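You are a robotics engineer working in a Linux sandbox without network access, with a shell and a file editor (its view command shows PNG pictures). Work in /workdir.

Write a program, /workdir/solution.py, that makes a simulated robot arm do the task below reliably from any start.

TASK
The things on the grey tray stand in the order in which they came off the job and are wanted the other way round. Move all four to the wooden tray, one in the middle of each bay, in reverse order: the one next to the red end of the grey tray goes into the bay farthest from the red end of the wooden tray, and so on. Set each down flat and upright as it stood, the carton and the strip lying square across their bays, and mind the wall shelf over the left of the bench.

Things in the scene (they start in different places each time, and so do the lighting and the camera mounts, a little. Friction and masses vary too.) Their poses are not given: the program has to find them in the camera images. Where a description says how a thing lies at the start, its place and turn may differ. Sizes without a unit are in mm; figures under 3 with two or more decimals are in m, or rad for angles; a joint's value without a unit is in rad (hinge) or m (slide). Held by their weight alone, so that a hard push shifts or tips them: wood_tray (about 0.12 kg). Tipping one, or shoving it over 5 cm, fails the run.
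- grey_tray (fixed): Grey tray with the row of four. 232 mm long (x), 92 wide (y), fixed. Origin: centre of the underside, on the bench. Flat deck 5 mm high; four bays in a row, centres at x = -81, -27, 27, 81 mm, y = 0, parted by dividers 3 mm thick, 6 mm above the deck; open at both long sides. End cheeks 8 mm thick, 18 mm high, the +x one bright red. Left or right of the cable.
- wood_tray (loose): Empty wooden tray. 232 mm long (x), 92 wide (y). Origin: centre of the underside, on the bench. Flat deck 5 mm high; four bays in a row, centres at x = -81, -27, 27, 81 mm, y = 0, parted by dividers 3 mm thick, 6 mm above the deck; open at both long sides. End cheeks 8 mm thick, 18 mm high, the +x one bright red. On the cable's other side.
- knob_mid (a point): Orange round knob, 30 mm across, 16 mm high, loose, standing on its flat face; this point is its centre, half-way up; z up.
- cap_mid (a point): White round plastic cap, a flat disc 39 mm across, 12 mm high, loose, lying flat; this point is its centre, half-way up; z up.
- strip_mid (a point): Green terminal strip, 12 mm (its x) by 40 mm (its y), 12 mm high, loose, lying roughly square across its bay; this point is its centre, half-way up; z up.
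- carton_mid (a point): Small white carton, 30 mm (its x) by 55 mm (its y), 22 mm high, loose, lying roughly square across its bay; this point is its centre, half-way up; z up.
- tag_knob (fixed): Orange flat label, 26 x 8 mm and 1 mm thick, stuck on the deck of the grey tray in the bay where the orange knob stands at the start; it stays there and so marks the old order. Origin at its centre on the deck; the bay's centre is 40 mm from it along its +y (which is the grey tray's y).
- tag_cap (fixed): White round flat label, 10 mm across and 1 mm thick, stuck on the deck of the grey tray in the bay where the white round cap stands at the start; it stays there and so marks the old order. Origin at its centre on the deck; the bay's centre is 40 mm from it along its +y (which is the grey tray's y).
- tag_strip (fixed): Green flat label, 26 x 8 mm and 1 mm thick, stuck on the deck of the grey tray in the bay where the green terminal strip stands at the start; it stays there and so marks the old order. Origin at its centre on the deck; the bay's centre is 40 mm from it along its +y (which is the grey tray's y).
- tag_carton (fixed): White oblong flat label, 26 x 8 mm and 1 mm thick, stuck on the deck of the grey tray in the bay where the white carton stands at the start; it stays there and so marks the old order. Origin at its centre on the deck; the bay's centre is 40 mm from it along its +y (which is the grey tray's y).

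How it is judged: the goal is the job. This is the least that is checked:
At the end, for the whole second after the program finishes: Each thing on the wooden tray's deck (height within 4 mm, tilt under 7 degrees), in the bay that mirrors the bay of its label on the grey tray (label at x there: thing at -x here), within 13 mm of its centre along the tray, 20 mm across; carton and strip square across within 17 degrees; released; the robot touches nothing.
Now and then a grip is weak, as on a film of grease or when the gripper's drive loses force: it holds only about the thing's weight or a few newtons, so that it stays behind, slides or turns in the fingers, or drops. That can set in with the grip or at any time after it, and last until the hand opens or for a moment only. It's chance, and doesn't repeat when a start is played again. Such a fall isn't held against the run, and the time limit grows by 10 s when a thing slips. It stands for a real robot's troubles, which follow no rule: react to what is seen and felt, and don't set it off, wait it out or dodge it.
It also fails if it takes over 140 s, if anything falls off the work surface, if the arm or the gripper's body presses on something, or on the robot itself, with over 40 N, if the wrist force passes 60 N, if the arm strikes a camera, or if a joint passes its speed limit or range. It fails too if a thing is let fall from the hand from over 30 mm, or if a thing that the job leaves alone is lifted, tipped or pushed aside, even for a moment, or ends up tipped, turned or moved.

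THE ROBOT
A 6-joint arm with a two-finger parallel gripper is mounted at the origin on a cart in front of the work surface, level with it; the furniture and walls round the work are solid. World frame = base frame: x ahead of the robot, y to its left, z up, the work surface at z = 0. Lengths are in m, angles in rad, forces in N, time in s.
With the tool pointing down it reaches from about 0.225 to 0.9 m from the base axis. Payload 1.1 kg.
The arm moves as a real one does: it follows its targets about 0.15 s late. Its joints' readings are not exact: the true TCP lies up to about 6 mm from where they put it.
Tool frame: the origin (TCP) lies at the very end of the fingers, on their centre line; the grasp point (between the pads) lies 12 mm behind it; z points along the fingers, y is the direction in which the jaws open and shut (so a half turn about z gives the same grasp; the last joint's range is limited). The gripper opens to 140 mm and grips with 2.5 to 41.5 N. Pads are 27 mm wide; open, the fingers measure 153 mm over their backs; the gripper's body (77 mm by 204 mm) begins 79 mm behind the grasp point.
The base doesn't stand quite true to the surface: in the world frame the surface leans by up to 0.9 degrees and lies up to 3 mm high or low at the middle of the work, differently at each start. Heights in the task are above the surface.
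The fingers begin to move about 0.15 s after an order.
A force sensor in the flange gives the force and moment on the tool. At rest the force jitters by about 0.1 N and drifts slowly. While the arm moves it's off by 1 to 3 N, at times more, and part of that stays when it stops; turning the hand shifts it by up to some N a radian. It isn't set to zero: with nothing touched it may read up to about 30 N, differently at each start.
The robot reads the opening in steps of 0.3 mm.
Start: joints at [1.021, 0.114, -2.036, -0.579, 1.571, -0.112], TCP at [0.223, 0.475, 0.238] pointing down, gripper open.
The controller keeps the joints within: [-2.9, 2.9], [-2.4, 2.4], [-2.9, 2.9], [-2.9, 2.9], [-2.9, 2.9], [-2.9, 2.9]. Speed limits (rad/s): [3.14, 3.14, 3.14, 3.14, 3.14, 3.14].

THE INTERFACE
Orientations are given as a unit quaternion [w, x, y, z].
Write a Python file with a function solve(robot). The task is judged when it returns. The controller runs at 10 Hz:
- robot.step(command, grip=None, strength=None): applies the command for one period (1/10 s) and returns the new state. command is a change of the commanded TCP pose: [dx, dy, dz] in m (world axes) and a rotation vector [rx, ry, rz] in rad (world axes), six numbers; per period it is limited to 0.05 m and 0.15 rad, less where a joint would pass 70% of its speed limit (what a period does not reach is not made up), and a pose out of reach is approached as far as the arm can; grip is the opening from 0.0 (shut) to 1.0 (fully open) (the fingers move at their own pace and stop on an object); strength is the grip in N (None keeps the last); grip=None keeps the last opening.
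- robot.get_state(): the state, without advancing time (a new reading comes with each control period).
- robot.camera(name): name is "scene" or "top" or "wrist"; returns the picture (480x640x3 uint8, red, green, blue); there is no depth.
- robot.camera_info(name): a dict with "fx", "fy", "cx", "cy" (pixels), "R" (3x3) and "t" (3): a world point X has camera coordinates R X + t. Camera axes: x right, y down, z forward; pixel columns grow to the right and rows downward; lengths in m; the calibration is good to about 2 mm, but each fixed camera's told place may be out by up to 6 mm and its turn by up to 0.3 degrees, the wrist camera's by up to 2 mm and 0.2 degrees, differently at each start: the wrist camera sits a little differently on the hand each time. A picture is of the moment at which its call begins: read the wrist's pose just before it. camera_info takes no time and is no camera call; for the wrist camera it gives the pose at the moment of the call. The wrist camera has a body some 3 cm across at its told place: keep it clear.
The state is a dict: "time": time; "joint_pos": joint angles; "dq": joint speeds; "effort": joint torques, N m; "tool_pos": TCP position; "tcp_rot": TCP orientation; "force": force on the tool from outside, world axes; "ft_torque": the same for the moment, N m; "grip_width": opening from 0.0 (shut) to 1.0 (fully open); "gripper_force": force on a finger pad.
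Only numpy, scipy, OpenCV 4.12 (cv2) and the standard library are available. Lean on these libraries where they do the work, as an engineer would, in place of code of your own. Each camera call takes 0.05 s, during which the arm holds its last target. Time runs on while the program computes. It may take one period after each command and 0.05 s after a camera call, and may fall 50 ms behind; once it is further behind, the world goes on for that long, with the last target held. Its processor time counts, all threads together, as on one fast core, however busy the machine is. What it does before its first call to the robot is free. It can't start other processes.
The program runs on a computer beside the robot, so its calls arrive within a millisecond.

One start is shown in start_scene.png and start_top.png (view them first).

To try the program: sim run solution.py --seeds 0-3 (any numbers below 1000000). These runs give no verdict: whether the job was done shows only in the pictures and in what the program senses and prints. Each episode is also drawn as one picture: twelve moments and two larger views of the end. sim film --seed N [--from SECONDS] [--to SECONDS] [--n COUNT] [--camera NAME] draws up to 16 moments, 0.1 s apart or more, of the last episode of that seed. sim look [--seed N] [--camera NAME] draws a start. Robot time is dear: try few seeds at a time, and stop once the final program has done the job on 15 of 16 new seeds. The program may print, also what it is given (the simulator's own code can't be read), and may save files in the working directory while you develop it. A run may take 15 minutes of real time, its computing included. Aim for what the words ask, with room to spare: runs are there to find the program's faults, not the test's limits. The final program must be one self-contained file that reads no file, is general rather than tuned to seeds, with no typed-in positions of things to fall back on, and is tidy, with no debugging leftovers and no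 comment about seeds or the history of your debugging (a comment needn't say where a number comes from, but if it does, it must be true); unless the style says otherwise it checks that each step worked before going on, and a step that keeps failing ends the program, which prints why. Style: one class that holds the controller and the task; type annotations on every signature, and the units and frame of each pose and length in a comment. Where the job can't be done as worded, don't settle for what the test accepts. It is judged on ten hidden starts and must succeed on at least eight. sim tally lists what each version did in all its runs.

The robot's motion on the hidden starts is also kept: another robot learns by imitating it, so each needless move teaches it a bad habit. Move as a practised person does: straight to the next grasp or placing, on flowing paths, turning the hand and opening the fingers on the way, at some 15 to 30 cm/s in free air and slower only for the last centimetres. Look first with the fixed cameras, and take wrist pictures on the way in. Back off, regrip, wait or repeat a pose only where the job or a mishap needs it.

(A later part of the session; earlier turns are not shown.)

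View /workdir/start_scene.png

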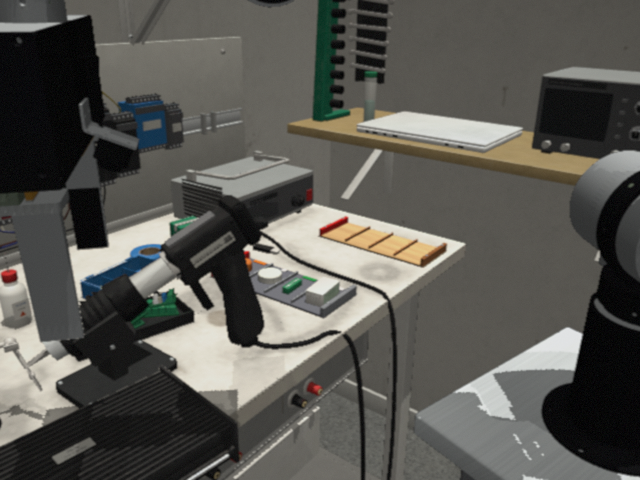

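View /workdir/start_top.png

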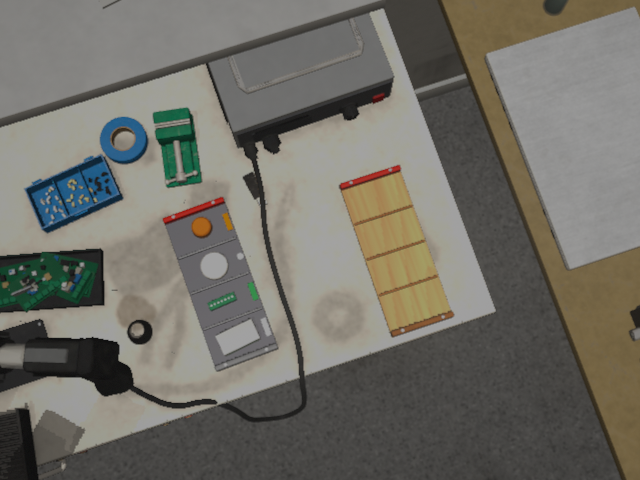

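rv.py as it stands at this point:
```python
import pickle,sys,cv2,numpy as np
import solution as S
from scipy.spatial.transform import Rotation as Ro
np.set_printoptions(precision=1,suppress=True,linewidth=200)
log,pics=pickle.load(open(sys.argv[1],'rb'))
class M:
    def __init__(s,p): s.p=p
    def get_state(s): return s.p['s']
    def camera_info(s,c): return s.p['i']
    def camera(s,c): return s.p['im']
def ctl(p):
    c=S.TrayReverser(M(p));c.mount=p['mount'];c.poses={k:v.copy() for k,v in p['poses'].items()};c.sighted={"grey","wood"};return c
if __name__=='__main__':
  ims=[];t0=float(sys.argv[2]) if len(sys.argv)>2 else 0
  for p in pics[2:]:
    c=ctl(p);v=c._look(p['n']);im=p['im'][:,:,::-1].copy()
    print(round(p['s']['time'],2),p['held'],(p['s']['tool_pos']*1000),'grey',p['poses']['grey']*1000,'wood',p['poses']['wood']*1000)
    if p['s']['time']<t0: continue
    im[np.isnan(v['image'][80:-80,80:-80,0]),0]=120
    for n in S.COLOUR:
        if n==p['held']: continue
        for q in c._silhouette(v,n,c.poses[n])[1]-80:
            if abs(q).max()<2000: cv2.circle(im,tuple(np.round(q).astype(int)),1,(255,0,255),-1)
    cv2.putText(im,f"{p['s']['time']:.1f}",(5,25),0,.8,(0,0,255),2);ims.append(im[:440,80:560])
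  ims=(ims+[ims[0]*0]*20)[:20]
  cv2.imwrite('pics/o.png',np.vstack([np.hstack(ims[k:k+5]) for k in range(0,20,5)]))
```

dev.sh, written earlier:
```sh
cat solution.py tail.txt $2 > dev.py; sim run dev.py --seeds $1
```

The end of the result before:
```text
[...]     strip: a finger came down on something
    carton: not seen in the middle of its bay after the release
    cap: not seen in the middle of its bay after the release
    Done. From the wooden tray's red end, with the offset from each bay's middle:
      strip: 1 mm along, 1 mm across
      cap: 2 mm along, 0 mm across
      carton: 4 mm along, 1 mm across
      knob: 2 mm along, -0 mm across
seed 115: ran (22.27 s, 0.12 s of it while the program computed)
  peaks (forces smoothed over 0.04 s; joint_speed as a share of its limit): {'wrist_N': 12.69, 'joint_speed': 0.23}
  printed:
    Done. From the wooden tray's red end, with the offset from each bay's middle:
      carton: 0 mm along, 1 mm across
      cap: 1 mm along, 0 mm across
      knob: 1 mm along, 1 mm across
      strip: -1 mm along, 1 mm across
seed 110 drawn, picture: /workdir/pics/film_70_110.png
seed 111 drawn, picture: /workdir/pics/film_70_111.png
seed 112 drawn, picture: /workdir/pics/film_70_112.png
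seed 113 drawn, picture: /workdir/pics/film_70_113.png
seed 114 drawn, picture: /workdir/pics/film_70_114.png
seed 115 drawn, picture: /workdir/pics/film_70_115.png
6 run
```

```bash
cd /workdir && mkdir -p old3; mv r/*.pkl old3/; sh dev.sh 110,114
```

```text
seed 110: ran (26.35 s, 0.1 s of it while the program computed)
  peaks (forces smoothed over 0.04 s; joint_speed as a share of its limit): {'wrist_N': 16.79, 'joint_speed': 0.22}
  printed:
    0.0 carton -0.081 [0. 0. 0.] [5. 0. 7.] -> [0. 0. 0.] [5. 0. 7.]
        touch place dz -2.4 F [-3.5 -0.1 14.8]
    7.0 knob 0.081 [0. 0. 0.] [4. 0. 7.] -> [0. 0. 0.] [4. 0. 7.]
        touch place dz 5.6 F [-1.6 -0.8  7.3]
        touch PICK dz 5.6 F [-1.5 -0.7  6.3]
    11.2 strip -0.027 [0. 0. 0.] [4. 0. 7.] -> [0. 0. 0.] [4. 0. 7.]
        touch place dz 0.4 F [-3.2 -0.2 12.1]
    15.7 cap 0.027 [0. 0. 0.] [4. 0. 7.] -> [0. 0. 0.] [4. 0. 7.]
        touch PICK dz 1.4 F [ 1.3  3.4 13.3]
        touch PICK dz 2.3 F [0.1 0.7 6. ]
    cap: the fingers closed to 1 mm
        20.0 found cap on grey [ 525. -119.   12.  221.] score 0.17
    20.0 cap 0.027 [0. 0. 0.] [4. 0. 7.] -> [0. 0. 0.] [4. 0. 7.]
        touch place dz 3.9 F [-2.1 -0.1  8.1]
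        touch PICK dz 3.9 F [-1.5 -0.6  7. ]
    Done. From the wooden tray's red end, with the offset from each bay's middle:
      knob: 2 mm along, -0 mm across
      cap: 1 mm along, 0 mm across
      strip: 2 mm along, 0 mm across
      carton: -2 mm along, 1 mm across
    Done
    knob [ 2.3 -0. ] 0  cap [0.5 0.3] 0  strip [2.4 0.2] 0  carton [-1.7  0.7] 0
    r/2778_13431.pkl
seed 114: ran (40.19 s, 0.34 s of it while the program computed)
  peaks (forces smoothed over 0.04 s; joint_speed as a share of its limit): {'wrist_N': 46.09, 'joint_speed': 0.41}
  printed:
    0.0 knob -0.081 [0. 0. 0.] [4. 0. 7.] -> [0. 0. 0.] [4. 0. 7.]
        touch place dz 2.8 F [-2.7 -0.3  7.7]
        touch PICK dz 1.8 F [-1.8 -0.4  5.5]
    knob: not seen in the middle of its bay after the release
        7.8 found knob on wood [404.  74.   2. 223.] score 0.66
    7.8 knob -0.081 [ 0. 10.  0.] [4. 0. 7.] -> [ 0. 10.  0.] [4. 0. 7.]
        touch place dz -0.3 F [0.3 0.6 4. ]
    11.6 strip 0.081 [0. 0. 0.] [4. 0. 7.] -> [0. 0. 0.] [4. 0. 7.]
        touch PICK dz 8.1 F [-22.4  13.8  39.8]
    strip: a finger came down on something
        14.9 found strip on grey [ 518. -132.    6.  149.] score 0.30
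    14.9 strip 0.081 [ 0. 10.  0.] [4. 0. 7.] -> [ 0. 10.  0.] [4. 0. 7.]
        touch place dz 1.4 F [-1.5 -0.   6.7]
    19.7 carton -0.027 [0. 0. 0.] [5. 0. 7.] -> [0. 0. 0.] [5. 0. 7.]
        touch place dz 5.8 F [-2.8 -0.7  9.1]
        touch PICK dz 4.7 F [-2.5 -1.5  8.3]
    carton: not seen in the middle of its bay after the release
        25.1 found carton on wood [455.  85.   3. 217.] score 0.52
    25.1 carton -0.027 [0. 0. 0.] [5. 0. 7.] -> [0. 0. 0.] [5. 0. 7.]
        touch place dz -0.6 F [-4.2 -0.2 10.6]
    28.7 cap 0.027 [0. 0. 0.] [4. 0. 7.] -> [0. 0. 0.] [4. 0. 7.]
        touch PICK dz 1.4 F [-1.  -2.   4.3]
        touch PICK dz 1.4 F [-1.2 -2.2  4.4]
        touch place dz 5.3 F [-3.1 -1.2 10.1]
        touch PICK dz 5.2 F [-3.5 -1.4 12.6]
    cap: not seen in the middle of its bay after the release
        34.0 found cap on wood [513.  98.   3. 224.] score 0.63
    34.0 cap 0.027 [ 0. 10.  0.] [4. 0. 7.] -> [ 0. 10.  0.] [4. 0. 7.]
        touch place dz -1.6 F [-0.2  0.7  4.6]
    Done. From the wooden tray's red end, with the offset from each bay's middle:
      strip: 1 mm along, 1 mm across
      cap: 2 mm along, 0 mm across
      carton: 3 mm along, 1 mm across
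      knob: 2 mm along, 0 mm across
    Done
    strip [1.3 1. ] -0  cap [1.6 0.4] 0  carton [3.4 0.5] 0  knob [2.3 0.5] 0
    r/2952_13432.pkl
seed 110 drawn, picture: /workdir/pics/film_72_110.png
seed 114 drawn, picture: /workdir/pics/film_72_114.png
2 run
```

```bash
cd /workdir && python3 rv.py r/2778_13431.pkl; cp pics/o.png pics/o1.png; echo; python3 rv.py r/2952_13432.pkl
```

View /workdir/pics/o1.png

View /workdir/pics/o.png

```text
2.9 None [573.5 -37.7 104.9] grey [ 554.1 -115.2    0.   215.2] wood [520.   60.2   0.  259.7]
3.25 None [621.9 -91.3  57.6] grey [ 553.8 -114.3    0.   219.7] wood [520.   60.2   0.  259.7]
3.4 None [ 632.  -100.    38.1] grey [ 554.1 -114.2    2.3  219.4] wood [520.   60.2   0.  259.7]
5.35 carton [526.3 -19.1  60.5] grey [ 554.1 -114.2    2.3  219.4] wood [518.2  61.2   0.  274.4]
5.7 carton [457.   29.4  49.4] grey [ 554.1 -114.2    2.3  219.4] wood [517.6  60.5   0.  268.9]
5.85 carton [443.7  37.9  36.8] grey [ 554.1 -114.2    2.3  219.4] wood [519.1  60.7   1.3 266.7]
7.0 None [440.5  39.4   8.8] grey [ 554.1 -114.2    2.3  219.4] wood [520.5  60.8   1.4 266.7]
8.05 None [ 473.6 -111.1   49.7] grey [ 554.3 -114.9    2.3  220.2] wood [520.5  60.8   1.4 266.7]
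8.2 None [ 475.3 -124.2   36.3] grey [ 554.4 -115.4    5.4  221.4] wood [520.5  60.8   1.4 266.7]
10.35 knob [587.3  58.8  53.6] grey [ 554.4 -115.4    5.4  221.4] wood [520.6  61.4   1.4 269.3]
10.5 knob [595.8  76.6  40.9] grey [ 554.4 -115.4    5.4  221.4] wood [520.7  61.4   2.9 267.3]
11.25 None [599.8  82.6  18.7] grey [ 554.4 -115.4    5.4  221.4] wood [520.7  61.6   3.2 265.4]
12.3 None [583.9 -81.3  55.6] grey [ 554.2 -114.5    5.4  219.7] wood [520.7  61.6   3.2 265.4]
12.45 None [ 581.2 -100.3   44.4] grey [ 554.2 -114.6    3.1  220.8] wood [520.7  61.6   3.2 265.4]
14.5 strip [506.   35.7  52.5] grey [ 554.2 -114.6    3.1  220.8] wood [520.8  60.6   3.2 271.5]
14.65 strip [497.5  50.3  40.9] grey [ 554.2 -114.6    3.1  220.8] wood [520.4  60.9   1.8 270. ]
15.7 None [494.2  54.3  11.8] grey [ 554.2 -114.6    3.1  220.8] wood [520.6  61.    2.1 269.4]
16.75 None [521.3 -99.6  50.4] grey [ 554.3 -114.7    3.1  219.8] wood [520.6  61.    2.1 269.4]
16.9 None [ 522.9 -113.1   37. ] grey [ 554.4 -115.4    7.2  221.4] wood [520.6  61.    2.1 269.4]
19.25 None [ 523.9 -117.9   59.6] grey [ 554.4 -115.4    7.2  221.4] wood [520.6  61.    2.1 269.4]
20.0 None [ 486.3 -127.8   90.3] grey [ 554.4 -115.4    7.2  221.4] wood [520.6  61.    2.1 269.4]
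20.55 None [ 517.4 -120.8   58.9] grey [ 554.5 -115.6    7.2  221.9] wood [520.6  61.    2.1 269.4]
20.8 None [ 524.8 -118.9   38.7] grey [ 554.4 -115.3    5.7  222.2] wood [520.6  61.    2.1 269.4]
22.95 cap [544.1  53.6  49.9] grey [ 554.4 -115.3    5.7  222.2] wood [520.4  61.    2.1 269.5]
23.2 cap [545.9  67.   33.4] grey [ 554.4 -115.3    5.7  222.2] wood [520.5  61.2   2.5 267.9]
24.05 None [547.4  68.6  16.8] grey [ 554.4 -115.3    5.7  222.2] wood [520.4  61.1   3.3 267.5]
25.0 None [546.1  68.6 114.4] grey [ 554.4 -115.3    5.7  222.2] wood [520.5  61.4   2.5 263.1]

3.0 None [617.7 -40.   97.5] grey [ 587.7 -116.1    0.   264.6] wood [460.9  85.1   0.  217.7]
3.35 None [659.8 -93.6  53.4] grey [ 587.7 -116.1    0.   264.6] wood [460.9  85.1   0.  217.7]
3.5 None [ 664.9 -100.4   35.2] grey [ 587.7 -116.1    0.   264.6] wood [460.9  85.1   0.  217.7]
5.65 knob [476.5  12.7  58.6] grey [ 587.7 -116.1    0.   264.6] wood [475.3  88.   -0.  227.6]
6.0 knob [408.3  57.7  50.1] grey [ 587.7 -116.1    0.   264.6] wood [472.5  87.9  -0.  224.8]
6.15 knob [395.3  67.7  38. ] grey [ 587.7 -116.1    0.   264.6] wood [471.9  88.4  -2.8 222.5]
7.0 None [392.8  71.    9.2] grey [ 587.7 -116.1    0.   264.6] wood [472.8  88.6  -2.7 223.4]
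7.85 None [392.8  70.8  59.3] grey [ 587.7 -116.1    0.   264.6] wood [472.8  88.6  -2.7 223.4]
8.4 None [406.   74.1  48.3] grey [ 587.7 -116.1    0.   264.6] wood [473.   88.6  -2.7 222.9]
8.65 None [406.4  74.7  28.8] grey [ 587.7 -116.1    0.   264.6] wood [472.8  88.6  -2.  222.4]
10.3 knob [401.1  73.2  48.9] grey [ 587.7 -116.1    0.   264.6] wood [472.9  88.6  -2.  222.6]
10.55 knob [396.9  72.3  28.4] grey [ 587.7 -116.1    0.   264.6] wood [472.8  88.6  -2.4 222.3]
11.6 None [398.4  71.4   9.4] grey [ 587.7 -116.1    0.   264.6] wood [472.7  88.6  -2.4 222.3]
12.85 None [ 495.8 -115.    52. ] grey [ 587.7 -116.1    0.   268.3] wood [472.7  88.6  -2.4 222.3]
13.0 None [ 502.9 -130.7   38.7] grey [ 587.8 -116.3    1.4  266.4] wood [472.7  88.6  -2.4 222.3]
14.15 None [ 505.  -135.    59.2] grey [ 587.8 -116.3    1.4  266.4] wood [472.7  88.6  -2.4 222.3]
14.9 None [ 467.6 -145.6   90.5] grey [ 587.8 -116.3    1.4  266.4] wood [472.7  88.6  -2.4 222.3]
15.89 None [ 515.1 -132.8   46.2] grey [ 587.7 -116.2    1.4  266.4] wood [472.7  88.6  -2.4 222.3]
16.04 None [ 518.4 -131.6   35.1] grey [ 587.7 -116.3    1.6  266. ] wood [472.7  88.6  -2.4 222.3]
18.39 strip [552.9  92.5  48.5] grey [ 587.7 -116.3    1.6  266. ] wood [472.8  89.2  -2.4 222.1]
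18.64 strip [554.9 105.8  31.3] grey [ 587.7 -116.3    1.6  266. ] wood [472.8  89.3  -1.5 220.5]
19.69 None [556.1 108.3  12.2] grey [ 587.7 -116.3    1.6  266. ] wood [472.8  89.5  -1.  218.3]
20.94 None [614.3 -94.7  51.9] grey [ 587.6 -115.8    1.6  265.8] wood [472.8  89.5  -1.  218.3]
21.09 None [ 617.2 -109.7   38. ] grey [ 587.6 -115.8    2.1  265.6] wood [472.8  89.5  -1.  218.3]
23.34 carton [460.5  68.7  50.5] grey [ 587.6 -115.8    2.1  265.6] wood [472.5  88.9  -1.  219.1]
23.49 carton [449.5  80.2  37.4] grey [ 587.6 -115.8    2.1  265.6] wood [472.2  88.7  -2.2 220. ]
24.24 None [445.8  83.   13.8] grey [ 587.6 -115.8    2.1  265.6] wood [473.5  89.1  -1.9 222.2]
25.09 None [445.1  83.2  59.6] grey [ 587.6 -115.8    2.1  265.6] wood [473.5  89.1  -1.9 222.2]
25.44 None [454.2  84.8  53.2] grey [ 587.6 -115.8    2.1  265.6] wood [473.8  89.3  -1.9 220.1]
25.69 None [456.   85.5  31.4] grey [ 587.6 -115.8    2.1  265.6] wood [473.8  89.3  -2.  220.1]
27.34 carton [450.6  84.7  48.1] grey [ 587.6 -115.8    2.1  265.6] wood [473.8  89.3  -2.  220.5]
27.59 carton [447.   83.5  26.9] grey [ 587.6 -115.8    2.1  265.6] wood [473.8  89.2  -2.  221. ]
28.74 None [447.8  83.2   7.5] grey [ 587.6 -115.8    2.1  265.6] wood [474.5  89.4  -1.8 220.5]
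29.99 None [ 549.7 -103.5   51.8] grey [ 587.7 -116.     2.1  265.9] wood [474.5  89.4  -1.8 220.5]
30.14 None [ 556.2 -117.8   38.6] grey [ 587.7 -116.     2.1  266.2] wood [474.5  89.4  -1.8 220.5]
32.29 cap [505.2  82.9  46.7] grey [ 587.7 -116.     2.1  266.2] wood [474.4  89.3  -1.8 224.1]
32.44 cap [501.4  93.2  32.2] grey [ 587.7 -116.     2.1  266.2] wood [474.3  89.3  -1.7 223.9]
33.19 None [500.5  95.4  13.9] grey [ 587.7 -116.     2.1  266.2] wood [475.5  89.8  -1.6 223.6]
34.04 None [500.   95.6  59.9] grey [ 587.7 -116.     2.1  266.2] wood [475.5  89.8  -1.6 223.6]
34.59 None [514.5  98.3  49.1] grey [ 587.7 -116.     2.1  266.2] wood [475.5  89.8  -1.6 223.5]
34.84 None [515.5  98.2  29.9] grey [ 587.7 -116.     2.1  266.2] wood [475.4  89.8  -1.9 223.2]
36.49 cap [509.   98.   49.2] grey [ 587.7 -116.     2.1  266.2] wood [475.5  89.8  -1.9 223.7]
36.74 cap [504.9  97.1  28.2] grey [ 587.7 -116.     2.1  266.2] wood [475.5  89.8  -1.9 224. ]
37.89 None [505.5  96.6   7.7] grey [ 587.7 -116.     2.1  266.2] wood [475.5  89.8  -1.9 224.5]
38.84 None [505.1  96.5 114.5] grey [ 587.7 -116.     2.1  266.2] wood [475.4  89.8  -1.8 222.2]
```

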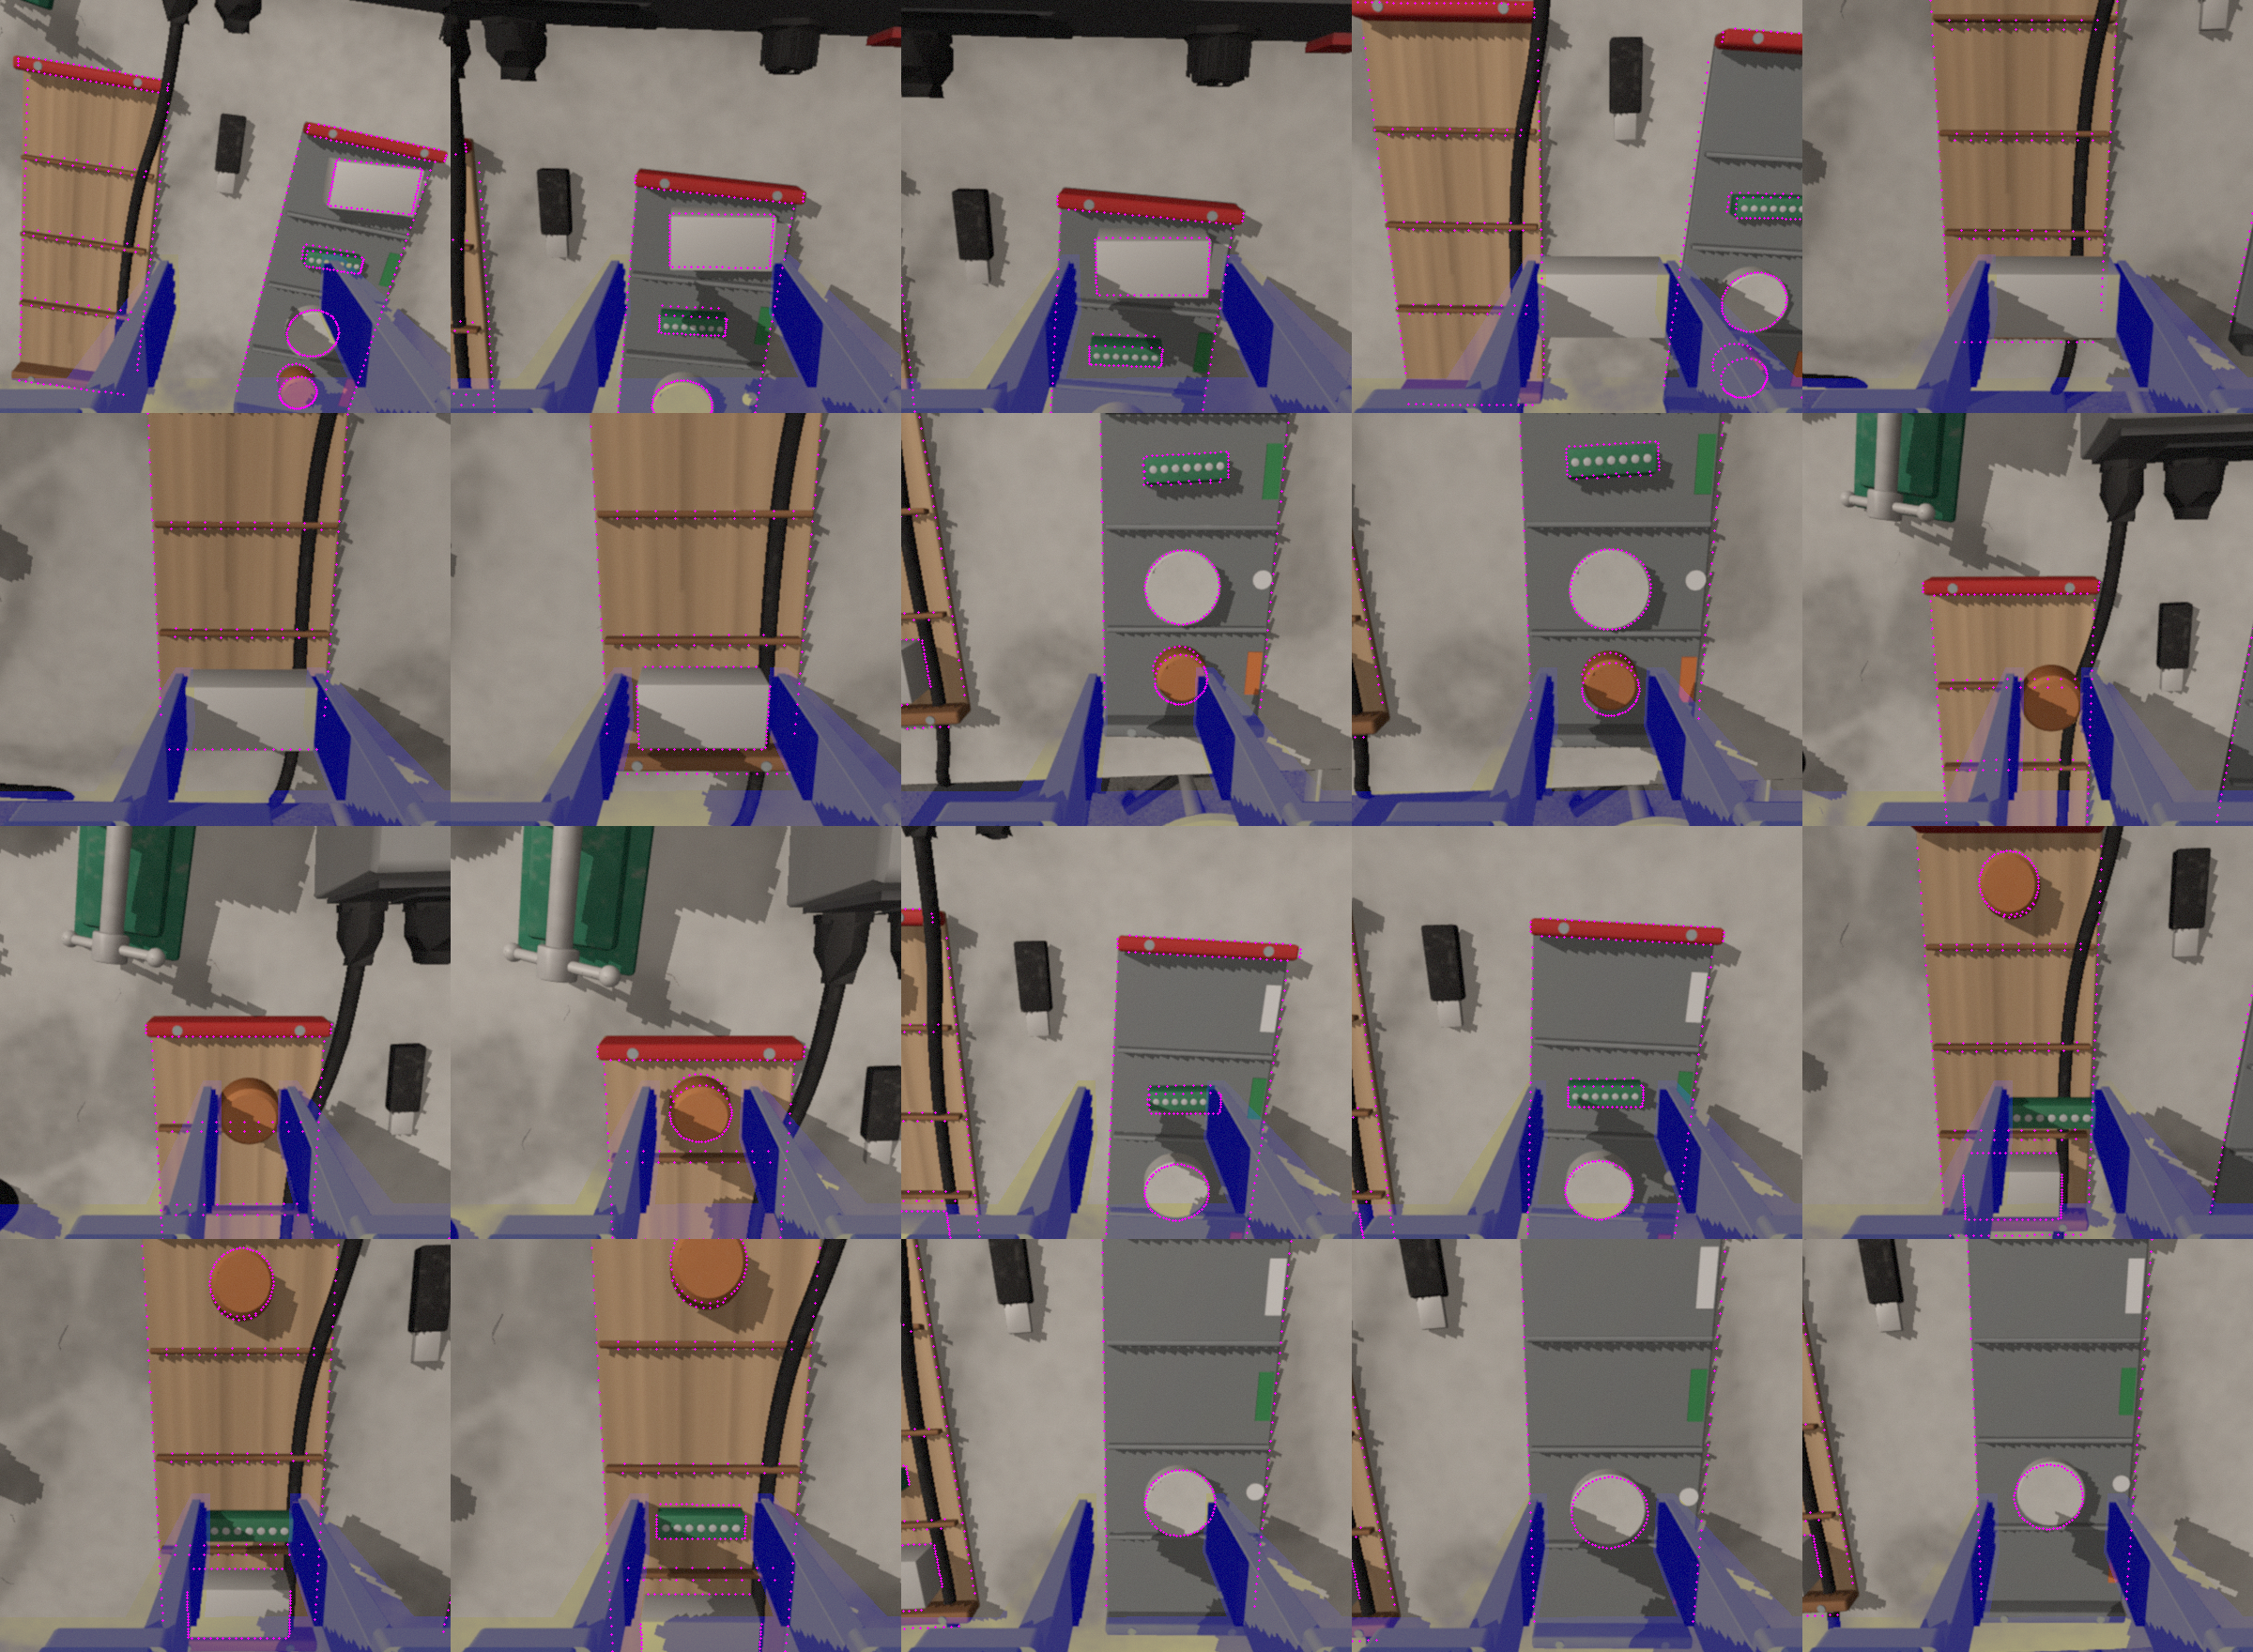

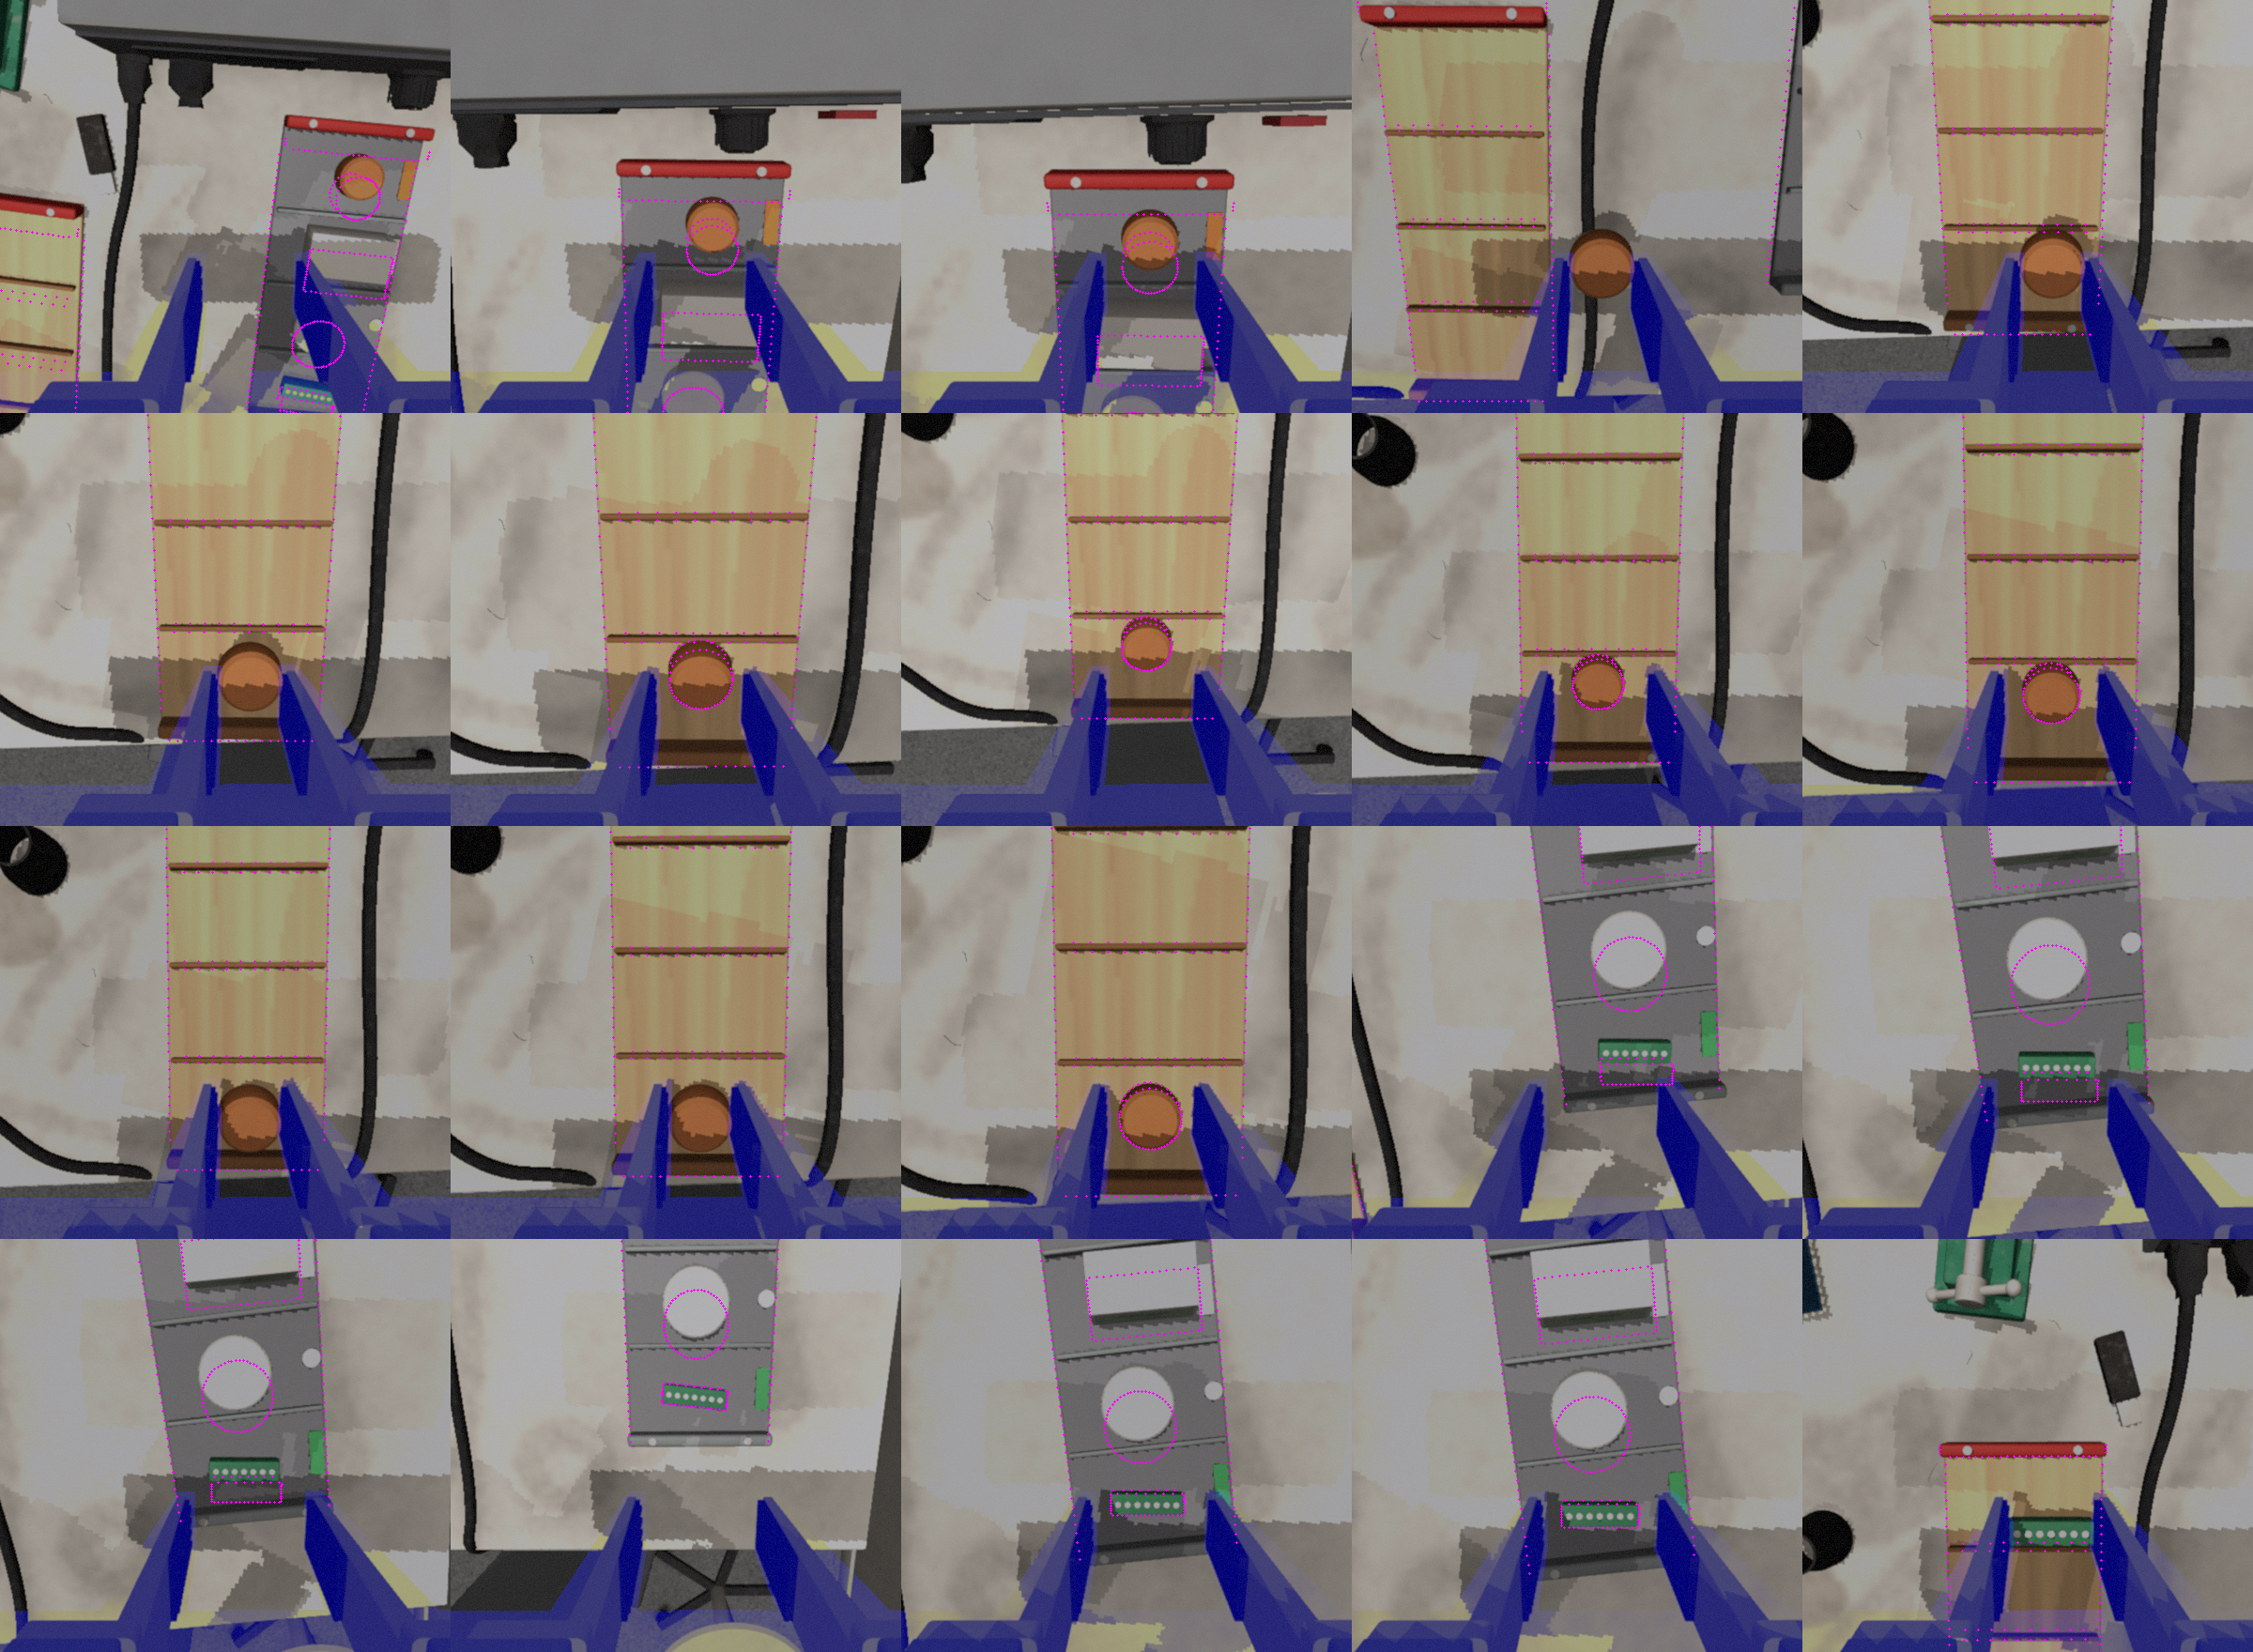

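```bash
cd /workdir && cp solution.py /tmp/s2.py && grep -n "outlines" solution.py && sed -n '/def _sight_tray/,/def _sight_thing/p;/def _outline/,/def _edges/p' solution.py; python3 - <<'E'
import pickle,cv2,numpy as np,sys
sys.argv=['','old3/3251_13551.pkl']
from rv import *
p=pics[-7];c=ctl(p);v=c._look('wrist');g=c.poses['grey'];print(p['s']['time'])
G=np.stack(np.meshgrid(np.arange(.125,-.125,-.00025),np.arange(.0,-.06,-.00025),[.006],indexing='ij'),-1)[:,:,0]
im=np.nan_to_num(c._sample(v,c._project(v,G.reshape(-1,3)@c._about_z(g[3]).T+g[:3]).reshape(*G.shape[:2],2)))[:,:,::-1].clip(0,255).astype('u1').copy()
for x in S.BAYS: cv2.rectangle(im,(144,int((.125-x-.013)*4000)),(176,int((.125-x+.013)*4000)),(255,0,255))
cv2.imwrite('pics/o.png',np.rot90(im))
E
```

View /workdir/pics/o.png

```text
108:        self.outlines = {(name, ground): self._outline(name, ground) for name in [*COLOUR, "bench"]
398:        inside = self.outlines[name, "bench"][:, :3] * (0.75, 0.75, 1)
433:    # ---------------------------------------------------------------- matching outlines
512:        outline = self.outlines[name, self._ground(pose) if name in SIZE else "bench"]
    def _sight_tray(self, view: View, name: str, sharp: bool = True) -> None:
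        """Refine a tray's pose, and with it the things on it; at first, the whole map.

        Sideways blur makes a tray look narrower, so only a sharp view may change its height.
        """
        view = self._without_cable(view)
        old, known = self.poses[name], name in self.sighted
        score, pose = max((self._search(view, name, old + (0, 0, rise, 0), 0.007 if known else 0.02,
                                        (0.0,) if sharp and known else (0.0, -0.02, 0.02))
                           for rise in ((0.0, 0.005, -0.005) if sharp else (0.0,))),
                          key=lambda f: f[0])
        if score < 0.17:
            return
        shift, turn = (0.003, 0.01) if known else (0.01, 0.02)
        pose = self._fit(view, name, pose, old, (shift, shift, 0.003 if sharp else 1e-5, turn))
        for key, other in list(self.poses.items()):
            if key in SIZE and self._ground(other) == name:
                self.poses[key] = self._offset(pose, self._local(old, other))
                self.poses[key][3] += other[3] - old[3]
            elif not self.sighted:
                self.poses[key] = other + np.r_[(pose - old)[:3], 0]
        self.poses[name] = pose
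        self.sighted.add(name)

    def _sight_thing(self, view: View, name: str, radius: float) -> bool:
    def _outline(name: str, ground: str) -> Array:
        """The outline of the bench, of a tray, or of a thing as it shows on that ground."""
        def edge(a: Any, b: Any, top: float, foot: float, colour: Colour, count: int) -> Array:
            """Rows for the edge from a to b (m, own x and y), the inside on its left."""
            run = np.subtract(b, a)
            tx, ty = run / np.linalg.norm(run)
            return np.c_[a + np.outer((np.arange(count) + 0.5) / count, run),
                         np.tile([top, ty, -tx, 0, foot, *colour], (count, 1))]

        if name == "bench":
            return np.vstack([edge((0, 0), (0.3, 0), 0, 0, LIGHT, 30),
                              edge((0, 0.42), (0, 0), 0, 0, LIGHT, 40)])
        if name in SIZE:
            x, y, top = SIZE[name]
            if name in ROUND:
                angles = np.linspace(0, 2 * np.pi, 61)
                corners = np.c_[np.cos(angles), np.sin(angles)] * ROUND[name]
            else:
                corners = np.array([(1, -1), (1, 1), (-1, 1), (-1, -1), (1, -1)]) * (x / 2, y / 2)
            colour = ON_TRAY.get((name, ground), COLOUR[name])
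            rows = np.vstack([edge(a, b, top, 0.0, colour, min(round(math.dist(a, b) / 0.0016), 16))
                              for a, b in zip(corners, corners[1:])])
            if COLOUR[name] == WHITE and ground != "wood":
                rows[:, 6] = top  # its walls are as grey as the ground
            elif name == "knob" or ground != "wood":
                rows[::2, 6] = top  # a wall shows its upper or its lower edge, as the light falls
            return rows
        x, y, colour = HALF_LENGTH, HALF_WIDTH, COLOUR[name]
        foot = 0.0 if name == "grey" else DECK  # dark walls extend only the dark tray's outline
        rows = [edge((-0.105, -y), (0.105, -y), DECK, foot, colour, 40),
                edge((0.105, y), (-0.105, y), DECK, foot, colour, 40),
                edge((x, -0.042), (x, 0.042), CHEEK, np.nan, RED, 24),
                edge((0.108, 0.042), (0.108, -0.042), CHEEK, np.nan, RED, 24),
                edge((0.109, -y), (0.115, -y), CHEEK, CHEEK, RED, 3),
                edge((0.115, y), (0.109, y), CHEEK, CHEEK, RED, 3)]
        if name == "wood":  # the grey tray's plain cheek and dividers do not show reliably
            rows.append(edge((-x, 0.042), (-x, -0.042), CHEEK, CHEEK, colour, 18))
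            for middle, side in product(DIVIDERS, (-1, 1)):
                face = middle + side * 0.0015
                rows.append(edge((face, -0.04 * side), (face, 0.04 * side), RIB, DECK, DARK, 10))
        return np.vstack(rows)

    def _silhouette(self, view: View, name: str, pose: Array) -> tuple[Array, Array, Array, Array]:
        """An outline at a flat pose: world points, pixels, outward image normals and colours."""
        outline = self.outlines[name, self._ground(pose) if name in SIZE else "bench"]
        turn = self._about_z(pose[3])
        points, normals = outline[:, :3] @ turn.T + pose[:3], outline[:, 3:6] @ turn.T
        sight = view["eye"] - points
        facing = (sight * normals).sum(1) > 0.03 * sight[:, 2]
        points[facing, 2] = pose[2] + outline[facing, 6]
        used = np.isfinite(points[:, 2])
        pixels, outward = self._edges(view, points[used], np.cross((0, 0, 1), normals[used]))
        return points[used], pixels, outward, np.float32(outline[used, 7:])

    def _edges(self, view: View, points: Array, tangents: Array) -> tuple[Array, Array]:
17.4083
```

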